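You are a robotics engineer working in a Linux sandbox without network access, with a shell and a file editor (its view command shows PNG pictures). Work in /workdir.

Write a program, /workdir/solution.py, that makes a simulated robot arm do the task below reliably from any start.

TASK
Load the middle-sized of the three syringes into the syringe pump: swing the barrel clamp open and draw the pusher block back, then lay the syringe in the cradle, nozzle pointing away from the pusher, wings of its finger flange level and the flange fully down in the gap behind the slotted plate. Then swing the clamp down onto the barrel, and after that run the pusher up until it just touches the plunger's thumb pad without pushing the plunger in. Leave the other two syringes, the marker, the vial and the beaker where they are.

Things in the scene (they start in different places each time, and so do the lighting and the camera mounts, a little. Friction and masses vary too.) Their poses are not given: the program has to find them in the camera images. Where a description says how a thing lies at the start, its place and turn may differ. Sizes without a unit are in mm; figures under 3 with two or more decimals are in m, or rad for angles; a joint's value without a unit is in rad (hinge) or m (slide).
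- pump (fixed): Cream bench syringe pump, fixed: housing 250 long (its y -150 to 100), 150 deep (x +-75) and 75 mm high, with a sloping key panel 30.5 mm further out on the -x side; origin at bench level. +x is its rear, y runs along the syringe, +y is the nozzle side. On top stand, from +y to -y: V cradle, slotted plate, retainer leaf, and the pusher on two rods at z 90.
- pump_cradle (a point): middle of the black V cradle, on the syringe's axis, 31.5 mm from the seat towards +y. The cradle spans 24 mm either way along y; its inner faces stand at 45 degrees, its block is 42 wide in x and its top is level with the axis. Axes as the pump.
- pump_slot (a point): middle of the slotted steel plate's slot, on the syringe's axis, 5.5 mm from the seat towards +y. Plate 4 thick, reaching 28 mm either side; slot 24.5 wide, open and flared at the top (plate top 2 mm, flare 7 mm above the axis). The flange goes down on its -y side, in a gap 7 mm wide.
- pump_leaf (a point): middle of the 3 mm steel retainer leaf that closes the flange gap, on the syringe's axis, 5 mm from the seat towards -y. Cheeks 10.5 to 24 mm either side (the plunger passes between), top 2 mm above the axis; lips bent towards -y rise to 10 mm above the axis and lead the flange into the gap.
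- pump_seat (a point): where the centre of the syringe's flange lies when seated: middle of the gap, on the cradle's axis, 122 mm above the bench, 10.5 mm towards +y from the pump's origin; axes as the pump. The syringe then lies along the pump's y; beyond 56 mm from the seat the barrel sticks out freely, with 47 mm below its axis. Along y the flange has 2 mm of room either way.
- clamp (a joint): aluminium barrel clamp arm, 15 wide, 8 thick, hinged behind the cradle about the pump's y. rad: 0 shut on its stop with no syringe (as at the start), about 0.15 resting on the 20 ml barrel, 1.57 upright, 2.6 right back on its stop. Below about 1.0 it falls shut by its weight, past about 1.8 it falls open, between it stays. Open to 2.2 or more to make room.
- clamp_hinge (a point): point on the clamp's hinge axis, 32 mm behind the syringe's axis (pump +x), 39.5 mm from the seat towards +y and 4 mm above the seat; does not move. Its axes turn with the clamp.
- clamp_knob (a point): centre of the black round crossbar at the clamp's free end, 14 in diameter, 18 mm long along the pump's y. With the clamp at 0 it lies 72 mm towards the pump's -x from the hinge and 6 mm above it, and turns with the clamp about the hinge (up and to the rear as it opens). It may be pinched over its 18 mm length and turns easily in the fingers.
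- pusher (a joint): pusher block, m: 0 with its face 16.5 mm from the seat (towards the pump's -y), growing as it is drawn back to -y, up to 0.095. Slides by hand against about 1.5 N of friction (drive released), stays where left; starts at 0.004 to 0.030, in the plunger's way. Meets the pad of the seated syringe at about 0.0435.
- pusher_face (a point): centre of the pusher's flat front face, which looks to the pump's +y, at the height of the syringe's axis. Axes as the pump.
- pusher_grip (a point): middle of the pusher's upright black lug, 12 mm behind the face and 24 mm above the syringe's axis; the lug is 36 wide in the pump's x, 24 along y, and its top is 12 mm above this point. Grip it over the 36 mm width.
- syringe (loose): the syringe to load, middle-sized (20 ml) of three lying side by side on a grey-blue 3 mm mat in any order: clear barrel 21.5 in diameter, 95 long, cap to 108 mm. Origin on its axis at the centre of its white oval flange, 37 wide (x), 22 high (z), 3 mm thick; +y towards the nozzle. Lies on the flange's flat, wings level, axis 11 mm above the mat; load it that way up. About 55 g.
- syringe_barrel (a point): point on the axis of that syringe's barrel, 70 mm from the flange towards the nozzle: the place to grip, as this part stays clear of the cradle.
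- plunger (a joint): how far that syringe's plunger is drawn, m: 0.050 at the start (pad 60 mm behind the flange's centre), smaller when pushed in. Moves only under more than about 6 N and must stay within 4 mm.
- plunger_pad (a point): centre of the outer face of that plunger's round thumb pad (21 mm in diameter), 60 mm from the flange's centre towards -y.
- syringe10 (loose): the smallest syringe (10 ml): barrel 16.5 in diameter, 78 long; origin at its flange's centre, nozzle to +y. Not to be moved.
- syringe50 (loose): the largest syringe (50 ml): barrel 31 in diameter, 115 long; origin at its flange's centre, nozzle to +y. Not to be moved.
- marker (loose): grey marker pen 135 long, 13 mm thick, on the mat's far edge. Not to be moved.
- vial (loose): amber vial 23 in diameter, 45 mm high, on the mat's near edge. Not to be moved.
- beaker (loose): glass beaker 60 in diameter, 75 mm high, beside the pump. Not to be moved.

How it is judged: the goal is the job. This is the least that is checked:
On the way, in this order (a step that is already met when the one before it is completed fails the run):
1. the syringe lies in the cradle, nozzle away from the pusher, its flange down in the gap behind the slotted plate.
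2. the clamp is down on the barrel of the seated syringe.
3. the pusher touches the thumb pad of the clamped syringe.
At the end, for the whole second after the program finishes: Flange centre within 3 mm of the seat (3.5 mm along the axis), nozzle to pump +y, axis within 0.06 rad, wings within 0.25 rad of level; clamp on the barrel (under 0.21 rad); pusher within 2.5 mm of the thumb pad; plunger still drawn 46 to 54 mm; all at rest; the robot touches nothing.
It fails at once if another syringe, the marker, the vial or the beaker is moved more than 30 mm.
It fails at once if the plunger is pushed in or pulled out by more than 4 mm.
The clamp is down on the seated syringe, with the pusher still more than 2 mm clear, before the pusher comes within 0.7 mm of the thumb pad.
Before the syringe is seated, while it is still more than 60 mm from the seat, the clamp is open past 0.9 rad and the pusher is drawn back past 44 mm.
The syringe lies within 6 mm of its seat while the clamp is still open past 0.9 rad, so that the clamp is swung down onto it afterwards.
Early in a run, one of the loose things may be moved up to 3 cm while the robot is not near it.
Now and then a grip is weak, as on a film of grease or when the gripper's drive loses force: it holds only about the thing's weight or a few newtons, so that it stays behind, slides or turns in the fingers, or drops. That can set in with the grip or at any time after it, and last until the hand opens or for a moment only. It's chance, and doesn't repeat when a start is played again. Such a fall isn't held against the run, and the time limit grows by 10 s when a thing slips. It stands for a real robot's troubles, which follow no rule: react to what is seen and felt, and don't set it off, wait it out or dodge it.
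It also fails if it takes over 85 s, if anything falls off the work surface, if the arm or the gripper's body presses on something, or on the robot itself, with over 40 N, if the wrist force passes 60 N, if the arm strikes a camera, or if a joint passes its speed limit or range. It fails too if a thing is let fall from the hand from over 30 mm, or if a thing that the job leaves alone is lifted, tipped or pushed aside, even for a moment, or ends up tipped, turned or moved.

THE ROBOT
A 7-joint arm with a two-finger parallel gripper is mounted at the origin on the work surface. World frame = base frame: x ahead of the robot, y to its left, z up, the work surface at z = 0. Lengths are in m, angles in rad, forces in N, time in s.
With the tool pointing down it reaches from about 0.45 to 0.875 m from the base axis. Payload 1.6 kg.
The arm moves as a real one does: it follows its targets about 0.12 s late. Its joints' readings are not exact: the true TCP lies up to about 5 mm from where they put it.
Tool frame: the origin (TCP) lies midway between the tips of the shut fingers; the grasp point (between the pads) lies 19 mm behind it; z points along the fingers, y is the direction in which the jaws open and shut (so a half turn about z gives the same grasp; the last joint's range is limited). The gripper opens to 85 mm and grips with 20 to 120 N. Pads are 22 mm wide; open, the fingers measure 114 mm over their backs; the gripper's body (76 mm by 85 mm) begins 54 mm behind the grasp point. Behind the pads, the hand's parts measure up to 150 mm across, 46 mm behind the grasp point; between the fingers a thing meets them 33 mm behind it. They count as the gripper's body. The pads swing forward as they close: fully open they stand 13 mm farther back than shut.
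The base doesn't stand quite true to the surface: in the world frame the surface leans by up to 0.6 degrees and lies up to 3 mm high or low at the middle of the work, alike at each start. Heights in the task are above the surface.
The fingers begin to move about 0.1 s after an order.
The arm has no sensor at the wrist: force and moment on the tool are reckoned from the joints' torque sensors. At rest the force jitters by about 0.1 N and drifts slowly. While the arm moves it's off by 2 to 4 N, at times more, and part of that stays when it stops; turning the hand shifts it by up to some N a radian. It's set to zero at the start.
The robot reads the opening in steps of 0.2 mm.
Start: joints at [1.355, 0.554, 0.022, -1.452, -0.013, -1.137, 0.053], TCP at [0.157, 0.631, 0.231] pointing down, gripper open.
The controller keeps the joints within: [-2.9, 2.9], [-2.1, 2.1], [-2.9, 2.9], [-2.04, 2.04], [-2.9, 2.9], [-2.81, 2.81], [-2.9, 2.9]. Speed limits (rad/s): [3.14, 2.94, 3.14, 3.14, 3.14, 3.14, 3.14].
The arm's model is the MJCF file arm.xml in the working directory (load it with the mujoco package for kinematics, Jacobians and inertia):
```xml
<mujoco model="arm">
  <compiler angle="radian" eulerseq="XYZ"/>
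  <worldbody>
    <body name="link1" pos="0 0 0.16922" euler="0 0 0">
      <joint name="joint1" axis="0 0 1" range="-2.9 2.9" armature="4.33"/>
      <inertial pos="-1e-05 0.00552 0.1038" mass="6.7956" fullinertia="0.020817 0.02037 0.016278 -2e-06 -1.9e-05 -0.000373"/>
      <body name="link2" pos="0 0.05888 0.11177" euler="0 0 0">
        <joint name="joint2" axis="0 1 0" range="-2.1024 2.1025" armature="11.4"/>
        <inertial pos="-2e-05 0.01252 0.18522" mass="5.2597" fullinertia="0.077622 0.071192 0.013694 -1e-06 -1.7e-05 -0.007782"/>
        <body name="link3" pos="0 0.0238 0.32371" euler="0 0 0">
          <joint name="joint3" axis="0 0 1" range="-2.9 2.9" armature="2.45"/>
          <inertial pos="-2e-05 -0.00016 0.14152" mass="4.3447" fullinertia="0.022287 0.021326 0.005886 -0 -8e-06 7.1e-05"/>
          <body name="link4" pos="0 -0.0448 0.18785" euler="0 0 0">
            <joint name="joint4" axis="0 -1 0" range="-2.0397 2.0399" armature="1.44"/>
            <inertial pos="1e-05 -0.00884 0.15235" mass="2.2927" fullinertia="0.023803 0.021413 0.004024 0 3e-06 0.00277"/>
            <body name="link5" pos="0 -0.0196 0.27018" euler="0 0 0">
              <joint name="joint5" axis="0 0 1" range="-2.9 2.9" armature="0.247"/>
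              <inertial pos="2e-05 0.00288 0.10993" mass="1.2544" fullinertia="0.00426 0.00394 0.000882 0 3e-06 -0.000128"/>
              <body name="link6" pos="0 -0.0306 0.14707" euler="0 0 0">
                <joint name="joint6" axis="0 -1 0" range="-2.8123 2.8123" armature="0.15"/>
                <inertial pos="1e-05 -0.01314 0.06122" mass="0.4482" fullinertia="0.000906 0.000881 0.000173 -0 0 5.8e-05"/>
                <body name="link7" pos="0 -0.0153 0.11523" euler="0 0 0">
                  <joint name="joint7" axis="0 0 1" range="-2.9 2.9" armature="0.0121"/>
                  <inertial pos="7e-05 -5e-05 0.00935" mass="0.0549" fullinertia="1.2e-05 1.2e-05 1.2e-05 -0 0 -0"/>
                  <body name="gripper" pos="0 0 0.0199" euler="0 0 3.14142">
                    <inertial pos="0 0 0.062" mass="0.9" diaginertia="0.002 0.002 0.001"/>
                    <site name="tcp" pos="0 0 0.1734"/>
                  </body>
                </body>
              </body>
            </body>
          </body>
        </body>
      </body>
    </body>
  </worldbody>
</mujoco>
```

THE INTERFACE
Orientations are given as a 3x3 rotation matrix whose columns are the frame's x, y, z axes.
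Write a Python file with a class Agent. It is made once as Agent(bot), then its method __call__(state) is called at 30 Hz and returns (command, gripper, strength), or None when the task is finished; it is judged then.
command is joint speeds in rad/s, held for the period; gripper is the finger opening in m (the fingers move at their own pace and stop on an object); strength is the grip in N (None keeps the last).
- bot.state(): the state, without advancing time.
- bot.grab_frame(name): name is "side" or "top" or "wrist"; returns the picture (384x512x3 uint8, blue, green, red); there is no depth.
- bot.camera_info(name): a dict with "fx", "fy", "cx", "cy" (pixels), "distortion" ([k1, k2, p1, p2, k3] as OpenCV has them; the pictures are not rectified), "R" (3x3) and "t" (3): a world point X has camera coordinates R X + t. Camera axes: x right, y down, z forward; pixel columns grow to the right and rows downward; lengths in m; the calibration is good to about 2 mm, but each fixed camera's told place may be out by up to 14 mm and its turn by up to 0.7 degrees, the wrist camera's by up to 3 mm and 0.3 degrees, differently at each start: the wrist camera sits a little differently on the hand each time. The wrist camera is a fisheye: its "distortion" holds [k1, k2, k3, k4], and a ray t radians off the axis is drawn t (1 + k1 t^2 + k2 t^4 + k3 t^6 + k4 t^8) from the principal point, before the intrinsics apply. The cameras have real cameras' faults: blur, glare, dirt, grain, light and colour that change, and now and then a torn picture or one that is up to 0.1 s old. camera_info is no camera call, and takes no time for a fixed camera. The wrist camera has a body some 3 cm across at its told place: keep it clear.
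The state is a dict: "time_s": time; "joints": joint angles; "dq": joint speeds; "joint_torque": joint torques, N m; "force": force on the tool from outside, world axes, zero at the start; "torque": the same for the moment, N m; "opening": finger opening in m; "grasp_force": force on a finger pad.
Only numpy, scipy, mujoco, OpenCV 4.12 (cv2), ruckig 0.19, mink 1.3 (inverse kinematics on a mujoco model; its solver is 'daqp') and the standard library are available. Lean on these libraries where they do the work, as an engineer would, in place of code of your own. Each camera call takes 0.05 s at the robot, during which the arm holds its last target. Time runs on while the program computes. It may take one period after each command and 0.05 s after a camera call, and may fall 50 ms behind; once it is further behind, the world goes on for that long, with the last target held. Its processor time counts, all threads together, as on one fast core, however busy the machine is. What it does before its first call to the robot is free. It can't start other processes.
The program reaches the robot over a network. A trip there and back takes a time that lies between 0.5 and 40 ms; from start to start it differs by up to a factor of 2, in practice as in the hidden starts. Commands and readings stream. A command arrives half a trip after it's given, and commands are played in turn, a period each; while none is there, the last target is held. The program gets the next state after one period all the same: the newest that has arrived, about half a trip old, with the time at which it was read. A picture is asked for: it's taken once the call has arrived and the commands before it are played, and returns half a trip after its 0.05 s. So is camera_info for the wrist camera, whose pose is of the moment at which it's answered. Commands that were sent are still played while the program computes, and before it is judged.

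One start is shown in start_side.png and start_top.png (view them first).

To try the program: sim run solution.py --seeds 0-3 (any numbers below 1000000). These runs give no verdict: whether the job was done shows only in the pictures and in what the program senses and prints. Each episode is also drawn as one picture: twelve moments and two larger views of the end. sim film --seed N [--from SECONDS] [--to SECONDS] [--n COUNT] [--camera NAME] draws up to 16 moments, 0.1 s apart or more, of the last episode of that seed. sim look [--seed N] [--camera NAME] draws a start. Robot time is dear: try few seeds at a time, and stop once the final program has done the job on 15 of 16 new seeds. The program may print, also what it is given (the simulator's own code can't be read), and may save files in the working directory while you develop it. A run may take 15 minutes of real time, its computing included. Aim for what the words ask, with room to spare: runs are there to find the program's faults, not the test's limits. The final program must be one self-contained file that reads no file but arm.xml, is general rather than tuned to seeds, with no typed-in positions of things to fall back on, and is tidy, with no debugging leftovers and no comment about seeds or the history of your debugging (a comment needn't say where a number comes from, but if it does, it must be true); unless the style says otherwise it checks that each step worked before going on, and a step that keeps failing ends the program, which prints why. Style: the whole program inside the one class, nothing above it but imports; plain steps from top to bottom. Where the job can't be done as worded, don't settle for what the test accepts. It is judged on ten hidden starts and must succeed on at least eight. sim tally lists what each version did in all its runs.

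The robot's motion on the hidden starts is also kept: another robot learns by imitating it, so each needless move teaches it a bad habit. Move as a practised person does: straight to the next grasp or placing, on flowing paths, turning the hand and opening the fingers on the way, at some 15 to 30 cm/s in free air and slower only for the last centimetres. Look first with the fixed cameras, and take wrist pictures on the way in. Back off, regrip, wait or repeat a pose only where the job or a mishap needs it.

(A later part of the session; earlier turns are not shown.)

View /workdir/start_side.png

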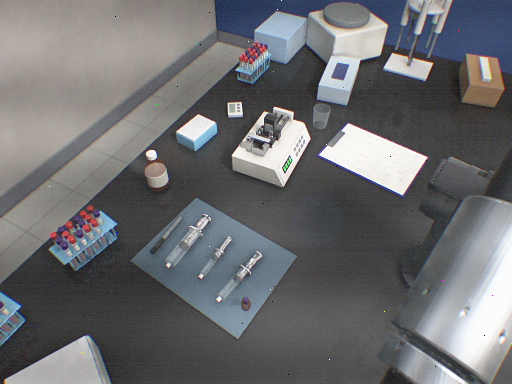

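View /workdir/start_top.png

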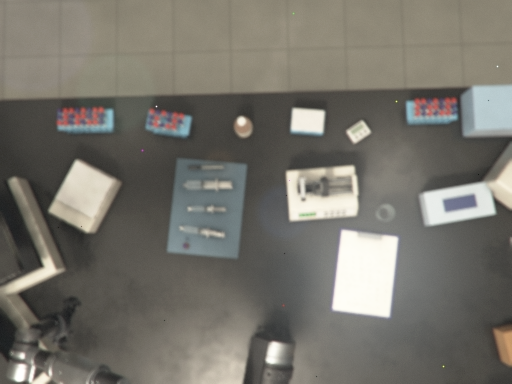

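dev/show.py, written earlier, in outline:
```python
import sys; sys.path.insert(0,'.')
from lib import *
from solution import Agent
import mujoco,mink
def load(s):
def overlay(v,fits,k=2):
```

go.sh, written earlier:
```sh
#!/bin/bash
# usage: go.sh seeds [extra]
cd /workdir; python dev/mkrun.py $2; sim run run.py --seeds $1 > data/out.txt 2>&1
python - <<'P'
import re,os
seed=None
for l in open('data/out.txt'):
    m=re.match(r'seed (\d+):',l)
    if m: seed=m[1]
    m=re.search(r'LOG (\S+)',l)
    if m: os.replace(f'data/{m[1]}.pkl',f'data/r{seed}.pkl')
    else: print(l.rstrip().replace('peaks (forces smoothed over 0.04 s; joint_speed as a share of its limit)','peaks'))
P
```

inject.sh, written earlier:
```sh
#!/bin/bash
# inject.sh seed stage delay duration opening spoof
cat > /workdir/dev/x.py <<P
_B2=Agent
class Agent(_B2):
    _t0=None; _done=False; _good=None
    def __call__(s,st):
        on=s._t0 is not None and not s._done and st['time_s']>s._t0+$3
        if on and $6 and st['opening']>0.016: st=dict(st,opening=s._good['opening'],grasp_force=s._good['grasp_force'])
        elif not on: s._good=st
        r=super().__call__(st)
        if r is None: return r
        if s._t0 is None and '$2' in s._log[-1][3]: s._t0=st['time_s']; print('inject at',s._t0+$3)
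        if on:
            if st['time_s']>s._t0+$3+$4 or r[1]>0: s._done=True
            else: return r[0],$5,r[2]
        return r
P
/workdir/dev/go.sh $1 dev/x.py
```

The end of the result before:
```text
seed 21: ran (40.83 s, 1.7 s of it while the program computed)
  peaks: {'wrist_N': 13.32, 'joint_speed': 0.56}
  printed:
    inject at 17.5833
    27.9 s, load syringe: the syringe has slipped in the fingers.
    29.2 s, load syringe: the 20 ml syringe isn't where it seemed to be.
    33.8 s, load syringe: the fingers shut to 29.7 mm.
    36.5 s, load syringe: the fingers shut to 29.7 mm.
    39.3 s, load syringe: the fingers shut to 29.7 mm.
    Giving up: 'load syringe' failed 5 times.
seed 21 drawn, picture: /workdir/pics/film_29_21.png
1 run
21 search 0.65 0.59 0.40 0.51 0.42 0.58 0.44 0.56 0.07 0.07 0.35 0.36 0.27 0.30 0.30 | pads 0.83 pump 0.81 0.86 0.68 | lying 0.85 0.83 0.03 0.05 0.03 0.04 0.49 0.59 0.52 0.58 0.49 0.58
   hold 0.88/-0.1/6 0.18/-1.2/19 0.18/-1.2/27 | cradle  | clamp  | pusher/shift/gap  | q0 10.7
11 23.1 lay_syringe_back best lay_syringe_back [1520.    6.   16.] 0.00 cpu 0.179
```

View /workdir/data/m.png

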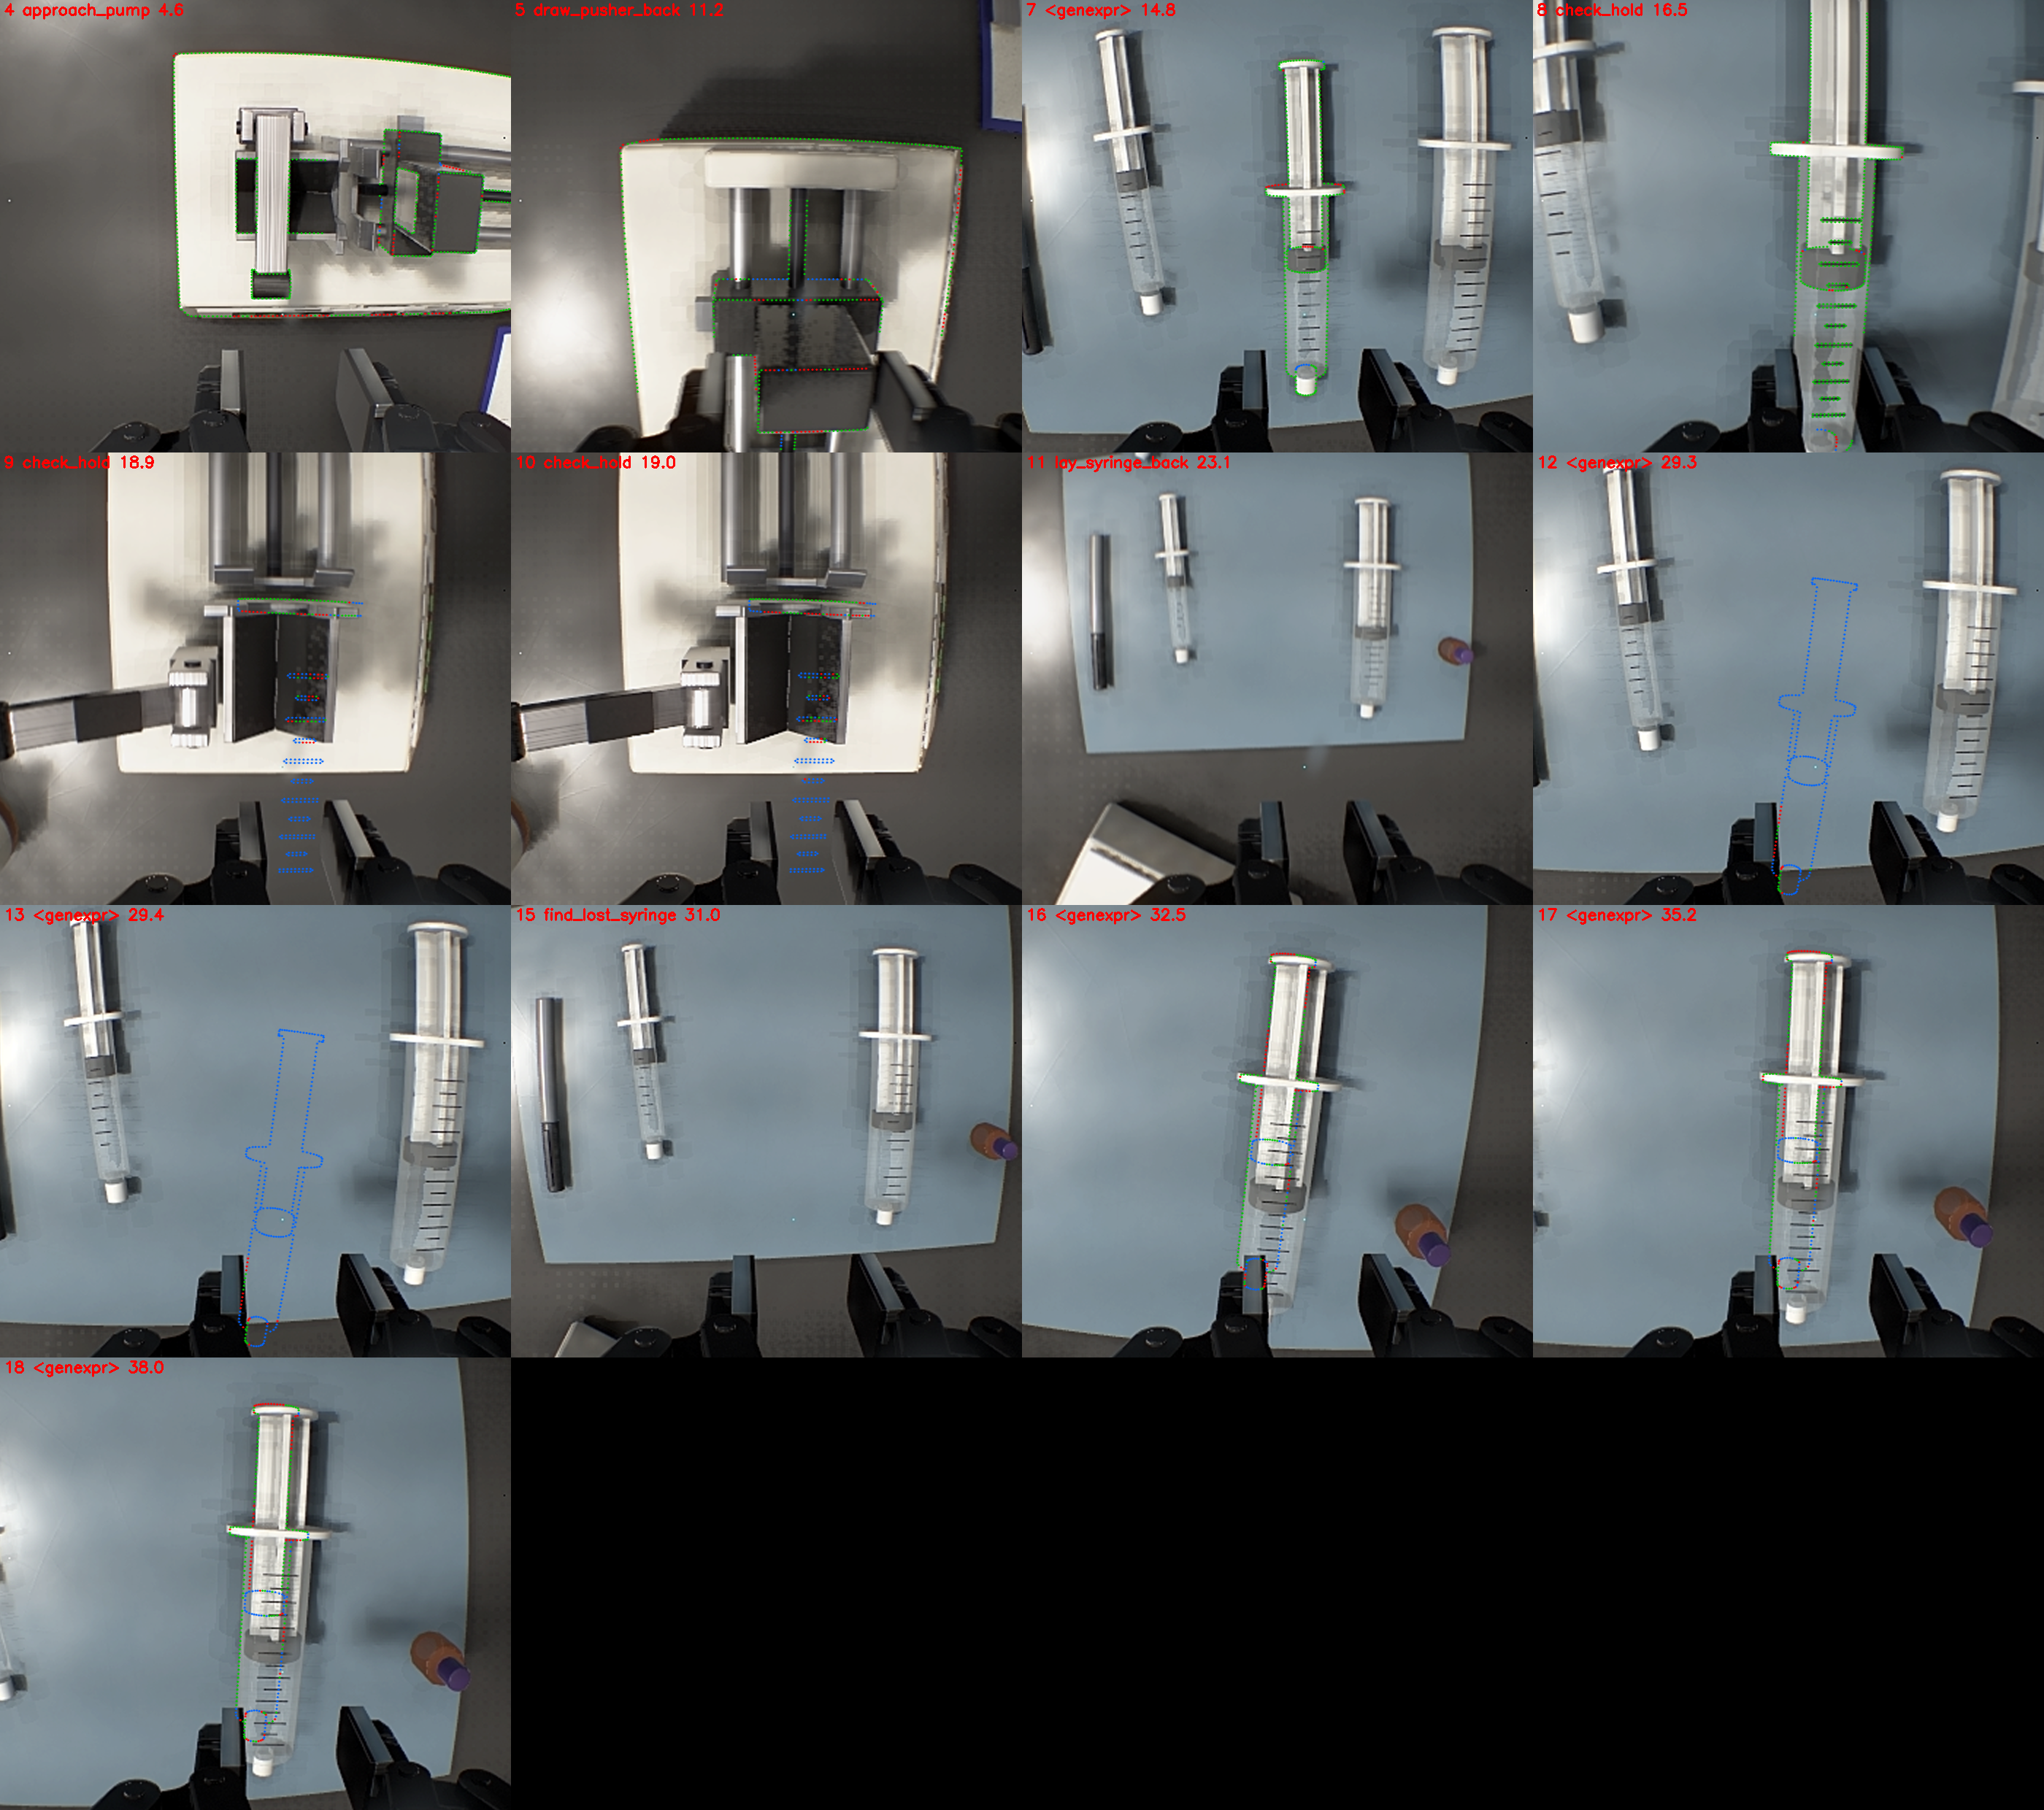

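```bash
cd /workdir; sim film --seed 21 --from 17.6 --to 19.1 --n 12; python -c "
import sys; sys.path.insert(0,'dev')
from show import *
V,E,L=load(21); cv2.imwrite('data/m2.png',cv2.resize(V[14]['image'],None,fx=2.5,fy=2.5,interpolation=cv2.INTER_CUBIC))"
```

View /workdir/data/m2.png

View /workdir/pics/part_2_21.png

```text
picture: /workdir/pics/part_2_21.png
```

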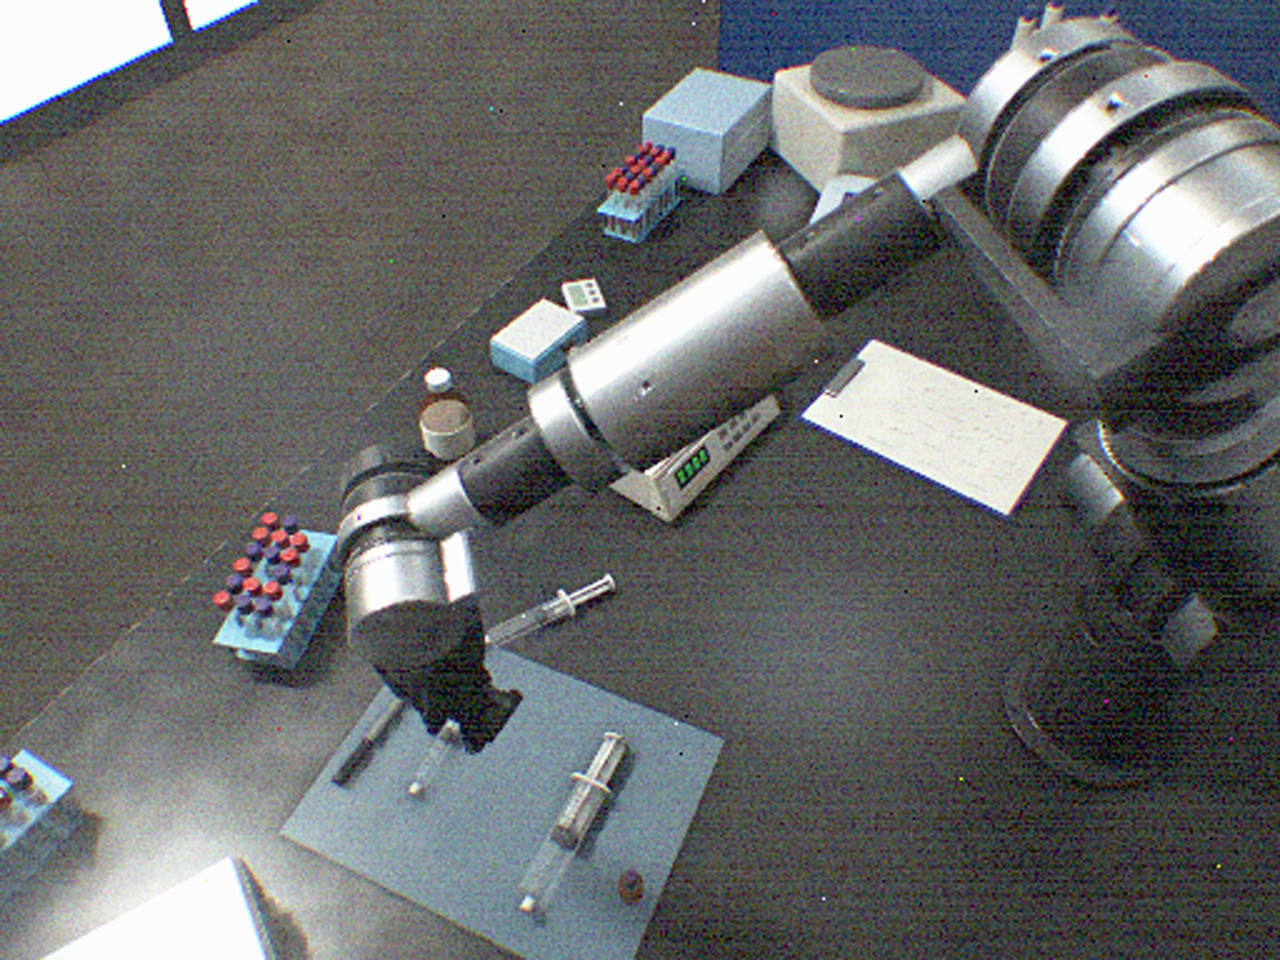

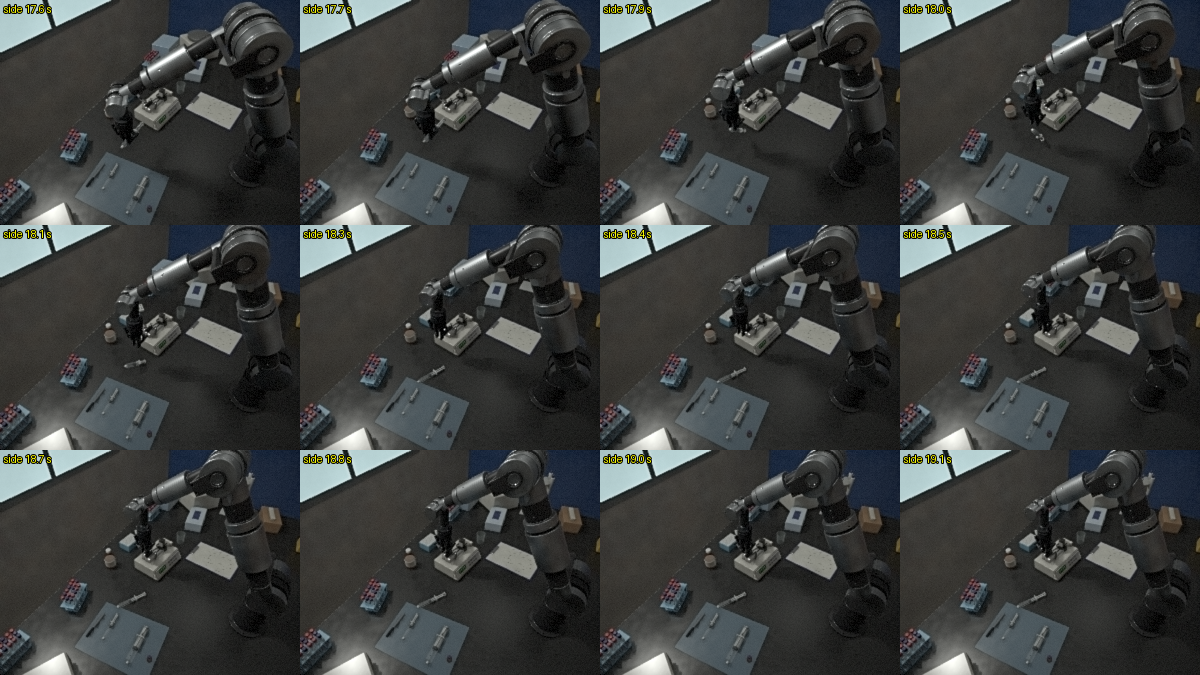

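```bash
cd /workdir && cat -n solution.py | sed -n 1,400p
```

```bash
cd /workdir && cat -n solution.py | sed -n '401,$p'
```

```bash
cd /workdir && ls dev data; cat dev/go.sh dev/inject.sh dev/mkrun.py dev/replay2.py dev/ed.py dev/show.py dev/sum.py; sim tally
```

```text
     1	import itertools
     2	
     3	import cv2
     4	import mink
     5	import mujoco
     6	import numpy as np
     7	import ruckig
     8	from scipy.spatial.transform import Rotation
     9	
    10	
    11	class Agent:
    12	    """Loads the 20 ml syringe into the syringe pump.
    13	
    14	    A pose is (x, y, z, roll, pitch, yaw) in m and rad. The pump's frame has its origin at the
    15	    seat. The hand's frame has its origin at the TCP, x towards the wrist camera and z up the
    16	    fingers. Things are found by matching convex parts, given in mm, with the pictures.
    17	    Methods that take time are generators, which yield one command per period.
    18	    """
    19	
    20	    class Failed(Exception):
    21	        """A step did not work; the text says why."""
    22	
    23	    PERIOD = 1 / 30
    24	    TRIES = 5
    25	    FAST, NEAR, SLOW, CREEP = 0.28, 0.15, 0.05, 0.006       # m/s
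    26	    SEAT_HEIGHT, AXIS_ON_MAT = 0.122, 0.014                 # above the bench
    27	    CLEAR_HEIGHT = 0.060                                    # above the seat, clear of the pump
    28	    CLAMP_OPEN, CLAMP_ON_BARREL = 2.6, 0.15
    29	    PUSHER_BACK, PUSHER_AT_PAD = 0.058, 0.0435
    30	    BARREL_GRIP = 0.072                                     # from the flange
    31	    BARREL_OPENING = 0.032
    32	
    33	    # Blue, green, red. DULL parts hide what is behind them, but their own edges aren't used;
    34	    # GLOSS parts may look lighter or darker than what is next to them.
    35	    WHITE, STEEL, DULL, BLACK = (220, 220, 220), (200, 200, 200), (130, 130, 130), (50, 50, 50)
    36	    BENCH, MAT, CLEAR = (80, 80, 80), (170, 150, 125), (182, 167, 150)
    37	    RUBBER, GREEN, GLOSS = (95, 95, 95), (40, 150, 40), (55, 55, 55)
    38	
    39	    def __init__(self, bot):
    40	        cv2.setNumThreads(1)
    41	        model = mujoco.MjModel.from_xml_path("arm.xml")
    42	        self.target, self.measured = mink.Configuration(model), mink.Configuration(model)
    43	        self.reach_task = mink.FrameTask("tcp", "site", position_cost=1.0, orientation_cost=0.3)
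    44	        self.elbow_task = mink.PostureTask(model, cost=[0, 0, 3e-3, 0, 0, 0, 0], gain=0.02)
    45	        self.elbow_task.set_target(np.zeros(7))
    46	        self.limits = [mink.ConfigurationLimit(model, min_distance_from_limits=0.02)]
    47	
    48	        self.bot = bot
    49	        self.state = bot.state()
    50	        self.forces = [self.state["force"]]
    51	        self.target.update(self.state["joints"])
    52	        self.pose = self.pose_of(self.hand(self.state))     # where the hand is told to be
    53	        self.opening, self.strength = 0.085, 20
    54	        self.grip_width = None      # the opening on the thing that is held
    55	        self.give_axes = None       # along these the hand gives way while it holds a part of the pump
    56	        self.free_force = None      # the force reading before it took hold
    57	        self.give = np.zeros(6)     # how far it has given way
    58	
    59	        self.pump = self.syringe = None     # poses in the world
    60	        self.pusher, self.clamp = 0.017, 0.0
    61	        self.held = None            # the syringe's pose in the hand
    62	        self.lay_down = None        # the hand's pose when it took the syringe from the bench
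    63	        self.seated = False
    64	        self.scale_up = True        # the graduations face up, unless a fall has rolled the syringe
    65	        self.wrong_places = []
    66	        self.steps = self.job()
    67	
    68	    def __call__(self, state):
    69	        self.state = state
    70	        self.forces.append(state["force"])
    71	        return next(self.steps, None)
    72	
    73	    # ---------------------------------------------------------------- the job
    74	
    75	    def job(self):
    76	        try:
    77	            self.calibrate_wrist_camera()
    78	            self.find_pump()
    79	            self.find_syringe()
    80	            yield from self.attempt(self.approach_pump)
    81	            yield from self.attempt(self.open_clamp, self.find_clamp)
    82	            yield from self.attempt(self.draw_pusher_back)
    83	            self.find_syringe()
    84	            yield from self.attempt(self.load_syringe, self.find_lost_syringe)
    85	            yield from self.attempt(self.shut_clamp, self.find_clamp)
    86	            yield from self.attempt(self.run_pusher_up)
    87	            yield from self.move((self.raised(self.CLEAR_HEIGHT), self.NEAR, 0))
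    88	            print("Done: the syringe is seated and clamped, and the pusher touches its thumb pad.")
    89	        except self.Failed as reason:
    90	            print(f"Giving up: {reason}.")
    91	
    92	    def attempt(self, step, take_stock=None):
    93	        """Runs a step; after a failure lets go, takes stock and tries again."""
    94	        name = step.__name__.replace("_", " ")
    95	        for tried in range(self.TRIES):
    96	            try:
    97	                if tried and take_stock:
    98	                    yield from take_stock()
    99	                return (yield from step())
   100	            except self.Failed as reason:
   101	                print(f"{self.state['time_s']:.1f} s, {name}: {reason}.")
   102	            if self.opening == 0:
   103	                yield from self.release(max(self.state["opening"], 0.020) + 0.012)
   104	        raise self.Failed(f"'{name}' failed {self.TRIES} times")
   105	
   106	    def approach_pump(self):
   107	        self.opening = 0.032
   108	        yield from self.move((self.on_pump(-0.045, 0.03, 0.085), self.FAST, 0))
   109	        yield from self.settle()
   110	        view = self.look("wrist")
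   111	        turns = self.pump[5] + np.linspace(-0.08, 0.08, 7)
   112	        self.pump = self.search(view, self.pump_sketch(), self.BENCH, self.pump, 0.045, turns, 0.003)[0][1]
   113	        spread = (0.005, 0.005, 0.004, 0.007, 0.007, 0.03)
   114	        self.track_pump(view, spread, reaches=(7, 4, 3))
   115	        self.scan_pusher(view, 0.002, 0.032)
   116	        if not self.track_pump(view, spread):
   117	            raise self.Failed("the wrist camera can't make out the pump")
   118	
   119	    def open_clamp(self):
   120	        if self.clamp < 2.2:
   121	            yield from self.swing_clamp(self.CLAMP_OPEN - 0.03)
   122	        self.clamp = self.CLAMP_OPEN
   123	
   124	    def draw_pusher_back(self):
   125	        nozzle_to_pump = np.cos(self.syringe[5] - self.pump[5]) < 0
   126	        yield from self.grip_pusher(np.pi / 2 if nozzle_to_pump else -np.pi / 2)
   127	        start = self.pusher
   128	        yield from self.move((self.sliding(self.PUSHER_BACK), self.NEAR, 0))
   129	        yield from self.release(0.048)
   130	        view = self.look("wrist")
   131	        self.scan_pusher(view, start - 0.002, self.PUSHER_BACK + 0.004)
   132	        self.track_pump(view)
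   133	        if self.pusher < self.PUSHER_AT_PAD + 0.008:
   134	            raise self.Failed(f"the pusher came back only to {1000 * self.pusher:.0f} mm")
   135	
   136	    def load_syringe(self):
   137	        if self.seated:
   138	            return
   139	        yield from self.pick_syringe()
   140	        try:
   141	            yield from self.carry_syringe()
   142	            yield from self.seat_syringe()
   143	        except self.Failed:
   144	            if self.state["opening"] > 0.015:
   145	                yield from self.lay_syringe_back()
   146	            raise
   147	        finally:
   148	            self.syringe, self.held = self.pose_of(self.held_frame(self.hand(self.state))), None
   149	        yield from self.release(self.BARREL_OPENING)
   150	        self.check_seated()
   151	
   152	    def shut_clamp(self):
   153	        if self.clamp > 0.21:
   154	            yield from self.swing_clamp(self.CLAMP_ON_BARREL + 0.01)
   155	        view = self.look("wrist")
   156	        self.track_pump(view)
   157	        (self.clamp,), match = self.fit(view, lambda x: self.scene(view, clamp=x[0]), [self.clamp], [0.05], (6, 3, 2))
   158	        if match < 0.35 or self.clamp > 0.21:
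   159	            raise self.Failed("the clamp isn't down on the barrel")
   160	        self.check_seated(view)
   161	
   162	    def run_pusher_up(self):
   163	        """The flange has 2 mm of play, so the syringe is seen to slide a little on being touched."""
   164	        yield from self.grip_pusher(np.pi / 2)
   165	        gap, start = self.measure_gap(self.pusher - 0.006, self.pusher + 0.006, with_pump=True)
   166	        axis = self.matrix(self.pump)[:3, 1]
   167	        for _ in range(self.TRIES):
   168	            before, hand, way = self.pusher, self.hand(self.state), max(gap, 0) + 0.0002
   169	            gone = lambda: (self.hand(self.state) - hand)[:3, 3] @ axis
   170	            path = self.path((self.sliding(before - max(way - 0.0025, 0)), self.SLOW, 0.0005),
   171	                             (self.sliding(before - way - 0.003), self.CREEP, 0))
   172	            yield from self.follow(path, touch=9 * axis, until=lambda: gone() > way)
   173	            yield from self.settle(0.002)
   174	            gap, shift = self.measure_gap(before - gone() - 0.002, before + 0.002)
   175	            if gap < 0.0006 and (shift - start > 0.0005 or gap < -0.0008):
   176	                return (yield from self.release(0.048))
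   177	            if gone() - (before - self.pusher) > 0.002:
   178	                raise self.Failed("the fingers have slid along the lug")
   179	        raise self.Failed("no sign of the pusher touching the thumb pad")
   180	
   181	    # ---------------------------------------------------------------- clamp and pusher
   182	
   183	    def swing_clamp(self, angle):
   184	        yield from self.travel(self.at_knob(self.clamp), 0.032)
   185	        yield from self.grip(0.018, 20, give_way=np.eye(3))
   186	        sweep = angle - self.clamp
   187	        shares = self.profile(abs(sweep) * 0.072, self.NEAR)
   188	        yield from self.follow([self.at_knob(self.clamp + share * sweep) for share in shares])
   189	        yield from self.release(0.032)
   190	        self.clamp = angle
   191	
   192	    def find_clamp(self):
   193	        """Left alone, the clamp lies shut, stands about upright or lies right back."""
   194	        yield from self.move((self.raised(0.10), self.NEAR, 0.015), (self.on_pump(-0.03, 0.0395, 0.10), self.NEAR, 0))
   195	        yield from self.settle()
   196	        view = self.look("wrist")
   197	        self.clamp = self.CLAMP_OPEN
   198	        self.track_pump(view)
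   199	        model = lambda x: self.scene(view, clamp=x[0])
   200	        angles = np.r_[self.CLAMP_ON_BARREL * self.seated, np.arange(0.85, 2.0, 0.025)]
   201	        (angle,), match = self.fit(view, model, self.best_of(view, model, angles[:, None]), [0.02])
   202	        if match > 0.5:
   203	            self.clamp = angle
   204	
   205	    def grip_pusher(self, turn):
   206	        yield from self.travel(self.on_pump(0, -0.0285 - self.pusher, 0.016, turn), 0.048)
   207	        yield from self.grip(0.036, 20, give_way=self.matrix(self.pump)[:3, [0, 2]])
   208	
   209	    def sliding(self, goal):
   210	        """The pose that takes the gripped pusher from where it is to the goal."""
   211	        return self.pose + [*self.matrix(self.pump)[:3, 1] * (self.pusher - goal), 0, 0, 0]
   212	
   213	    # ---------------------------------------------------------------- the syringe
   214	
   215	    def pick_syringe(self):
   216	        on_bench = self.syringe[2] < 0.04
   217	        if on_bench:
   218	            self.syringe[2:5] = self.AXIS_ON_MAT, 0, 0
   219	            yield from self.travel(self.at_barrel(0.055, 0.085), self.BARREL_OPENING)
   220	            yield from self.settle()
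   221	            if not any(self.track_lying_syringe(self.look("wrist")) for _ in range(2)):
   222	                self.wrong_places.append(self.syringe[:2])
   223	                raise self.Failed("the 20 ml syringe isn't where it seemed to be")
   224	            self.lay_down = self.at_barrel(self.BARREL_GRIP, -0.007)
   225	            yield from self.move((self.lay_down + [0, 0, 0.03, 0, 0, 0], self.NEAR, 0.012), (self.lay_down, self.NEAR, 0))
   226	        else:
   227	            past_cradle = np.clip(self.BARREL_GRIP - self.in_pump(self.syringe)[1], self.BARREL_GRIP, 0.086)
   228	            yield from self.travel(self.at_barrel(past_cradle, -0.007), self.BARREL_OPENING)
   229	        yield from self.grip(0.020, 40)
   230	        self.held = self.pose_of(np.linalg.inv(self.hand(self.state)) @ self.matrix(self.syringe))
   231	        self.held[[1, 5]] = 0, np.pi / 2        # the pads centre and align it
   232	
   233	    def carry_syringe(self):
   234	        above = self.carrying(self.CLEAR_HEIGHT)
   235	        corner = np.clip((np.linalg.norm(above[:2] - self.pose[:2]) - 0.15) / 2.2, 0.02, 0.08)
   236	        path = self.path((self.pose + [0, 0, 0.016, 0, 0, 0], self.SLOW, 0.0005),
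   237	                         (self.raised(self.CLEAR_HEIGHT, self.pose + [0, 0, 0.016, 0, 0, 0]), self.FAST, corner),
   238	                         (above, self.FAST, 0.01), (self.carrying(0.04), self.NEAR, 0))
   239	        lifted = np.argmax(path[:, 2] > self.pose[2] + 0.014)
   240	        yield from self.follow(path[:lifted], firm=True)
   241	        self.check_hold()
   242	        yield from self.follow(path[lifted:], firm=True)
   243	
   244	    def seat_syringe(self):
   245	        for _ in range(2):
   246	            self.check_hold()
   247	            path = self.path((self.carrying(0.015), self.NEAR, 0.005), (self.carrying(0), self.SLOW, 0))
   248	            yield from self.follow(path, touch=np.array([0, 0, -8.0]))
   249	            yield from self.settle()
   250	            if self.in_pump(self.pose_of(self.held_frame(self.hand(self.state))))[2] < 0.005:
   251	                return
   252	            yield from self.move((self.carrying(0.04), self.NEAR, 0))
   253	            yield from self.settle()
   254	            self.track_pump(self.look("wrist"), (0.002, 0.002, 0.001, 0.002, 0.002, 0.004))
   255	        raise self.Failed("the flange won't go down into its gap")
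   256	
   257	    def lay_syringe_back(self):
   258	        """Lays a syringe that has slipped down where it was taken from.
   259	
   260	        It may hang plunger down. The hand then comes down on a flat arc that drags the thumb pad
   261	        over the mat, so that the syringe turns level in the fingers without a push on its plunger.
   262	        """
   263	        length = self.BARREL_GRIP + 0.06
   264	        arc = lambda a: self.hand_pose(self.matrix(self.lay_down) @ self.matrix(
   265	            (1.3 * length * (1 - np.cos(a)), 0, length * np.sin(a) + 0.004, 0, -0.35 * a, 0)))
   266	        self.grip_width = None
   267	        if self.pose[2] - self.lay_down[2] > 0.03:
   268	            self.strength = 100
   269	            height = length + 0.02 if self.in_pump(self.pose)[1] < 0.25 else self.CLEAR_HEIGHT
   270	            yield from self.move((self.raised(height), self.NEAR, 0.03), (self.raised(height, self.lay_down), self.NEAR, 0))
   271	            view = self.look("wrist")
   272	            turned = lambda x: self.placed(self.syringe_parts(self.scale_up), view["hand"] @ self.matrix((0, 0, x[1], 0, x[0], 0))
   273	                                           @ self.matrix((self.held[0] + x[2], 0, 0, 0, 0, np.pi / 2)))
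   274	            tilts = itertools.product(np.arange(0, 1.6, 0.08), [0.006], [0, 0.008, 0.016])
   275	            tilt = min(self.best_of(view, turned, np.array(list(tilts)), self.MAT)[0] + 0.25, 1.4)
   276	            if self.state["opening"] < 0.015:
   277	                return
   278	            yield from self.move((arc(tilt), self.NEAR, 0))
   279	            self.strength = 20
   280	            yield from self.follow([arc(tilt * (1 - share)) for share in self.profile(1.3 * length * tilt, 0.1)])
   281	        yield from self.move((arc(0), self.NEAR, 0))
   282	        yield from self.settle()
   283	
   284	    def find_lost_syringe(self):
   285	        """Looks for the syringe in the cradle if it was lost over the pump, and else on the bench."""
   286	        self.seated = False
   287	        offset = self.in_pump(self.syringe)
   288	        if self.syringe[2] < 0.04 and not self.doubt(self.syringe):
   289	            return      # it was left on the mat, under the hand
   290	        if np.hypot(*offset[:2]) < 0.1 and offset[2] > -0.02:
   291	            yield from self.move((self.raised(self.CLEAR_HEIGHT), self.NEAR, 0.01),
   292	                                 (self.on_pump(0, 0.06, self.CLEAR_HEIGHT, -np.pi / 2), self.NEAR, 0))
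   293	            yield from self.wait(0.3)
   294	            if self.track_syringe_in_cradle(self.look("wrist"), anywhere=True):
   295	                self.seated = self.lies_in_seat()
   296	                return
   297	        yield from self.move((self.raised(self.CLEAR_HEIGHT), self.FAST, 0))
   298	        yield from self.settle()
   299	        between = (self.mat[:2] + self.pose[:2]) / 2
   300	        found = self.search_bench(self.look("side"), between, 0.3) + self.search_bench(self.look("wrist"), self.pose[:2], 0.18)
   301	        self.syringe = max(found, key=lambda item: item[0] - 0.15 * self.doubt(item[1]))[1]
   302	
   303	    def doubt(self, pose):
   304	        """How often the syringe was sought here in vain."""
   305	        return sum(np.linalg.norm(pose[:2] - place) < 0.04 for place in self.wrong_places)
   306	
   307	    def check_hold(self):
   308	        """Measures how the syringe sits in the hand."""
   309	        pinch = self.matrix((0, 0, self.held[2], 0, 0, 0))
   310	        slipped = lambda x: pinch @ self.matrix(x) @ np.linalg.inv(pinch) @ self.matrix(self.held)
   311	        for _ in range(2):
   312	            view = self.look("wrist")
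   313	            model = lambda x: self.scene(view, syringe=view["hand"] @ slipped(x))
   314	            x, match = self.fit(view, model, np.zeros(6), (0.002, 0.0003, 0.0005, 0.01, 0.03, 0.008), (5, 3, 2), self.MAT)
   315	            if match > 0.45 and abs(x[4]) < 0.08:
   316	                self.held = self.pose_of(slipped(x * [1, 1, 1, 0, abs(x[4]) > 0.035, 1]))
   317	                return
   318	        raise self.Failed("the syringe has slipped in the fingers")
   319	
   320	    def check_seated(self, view=None):
   321	        for _ in range(2):
   322	            self.seated = self.track_syringe_in_cradle(view or self.look("wrist")) and self.lies_in_seat()
   323	            if self.seated:
   324	                return
   325	            view = None
   326	        raise self.Failed("the syringe doesn't lie in its seat")
   327	
   328	    def lies_in_seat(self):
   329	        return bool(np.all(np.abs(self.in_pump(self.syringe)) < (0.003, 0.003, 0.003, 0.05, 0.2, 0.05)))
   330	
   331	    # ---------------------------------------------------------------- the fingers
   332	
   333	    def grip(self, width, strength, give_way=None):
   334	        """Shuts the fingers gently; the hand then gives way to load along the axes 'give_way'."""
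   335	        self.strength = strength
   336	        while self.opening > width - 0.002:
   337	            self.opening -= 0.07 * self.PERIOD
   338	            yield self.command(self.pose)
   339	        self.opening, self.give_axes, self.free_force = 0.0, give_way, np.median(self.forces[-4:], axis=0)
   340	        yield from self.wait(0.13)
   341	        for _ in range(20):
   342	            before = self.state["opening"]
   343	            yield from self.wait(0.07)
   344	            if before - self.state["opening"] < 0.0005:
   345	                break
   346	        if abs(self.state["opening"] - width) > 0.002:
   347	            raise self.Failed(f"the fingers shut to {1000 * self.state['opening']:.1f} mm")
   348	        if self.state["grasp_force"] < 0.4 * strength:
   349	            raise self.Failed("the grip is weak")
   350	        self.grip_width = self.state["opening"]
   351	
   352	    def release(self, opening):
   353	        yield from self.wait(0.03)
   354	        self.feel_grip()
   355	        self.pose, self.give, self.give_axes = self.pose + self.give, np.zeros(6), None
   356	        self.opening, self.grip_width = opening, None
   357	        for _ in range(30):
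   358	            yield self.command(self.pose)
   359	            if self.state["opening"] > opening - 0.004:
   360	                break
   361	
   362	    def feel_grip(self, firm=False):
   363	        width, self.grip_width = self.grip_width, None
   364	        if width and self.state["opening"] < width - 0.0015:
   365	            raise self.Failed("it has slipped out of the fingers")
   366	        if firm and self.state["grasp_force"] < 0.4 * self.strength:
   367	            raise self.Failed("the grip has gone weak")
   368	        self.grip_width = width
   369	
   370	    # ---------------------------------------------------------------- poses
   371	
   372	    def on_pump(self, x, y, z, turn=0.0):
   373	        return self.hand_pose(self.matrix(self.pump) @ self.matrix((x, y, z, 0, 0, turn)))
   374	
   375	    def in_pump(self, pose):
   376	        return self.pose_of(np.linalg.inv(self.matrix(self.pump)) @ self.matrix(pose))
   377	
   378	    def at_knob(self, angle):
   379	        x, y, z, _ = self.clamp_frame(angle) @ (-0.072, 0, 0.006, 1)
   380	        return self.on_pump(x, y, z - 0.010)
   381	
   382	    def at_barrel(self, along, height):
   383	        """Over the barrel, the camera above the flange; near the base the hand leans to reach it."""
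   384	        frame = self.matrix(self.syringe) @ self.matrix((0, along, height, 0, 0, -np.pi / 2))
   385	        x, y = frame[:2, 3]
   386	        radius = np.hypot(x, y)
   387	        lean = np.clip((0.505 - radius) / 0.3, 0, 0.45) * np.array([-y, x, 0]) / radius
   388	        frame[:3, :3] = Rotation.from_rotvec(lean).as_matrix() @ frame[:3, :3]
   389	        return self.hand_pose(frame)
   390	
   391	    def carrying(self, height):
   392	        """Holds the syringe this high above its seat, a little towards the leaf's guiding lips."""
   393	        syringe = self.matrix(self.pump) @ self.matrix((0, -0.0004, height, 0, 0, 0))
   394	        return self.hand_pose(syringe @ np.linalg.inv(self.matrix(self.held)))
   395	
   396	    def held_frame(self, hand):
   397	        return hand @ self.matrix(self.held)
   398	
   399	    def raised(self, height, pose=None):
   400	        pose = np.array(self.pose if pose is None else pose)
```

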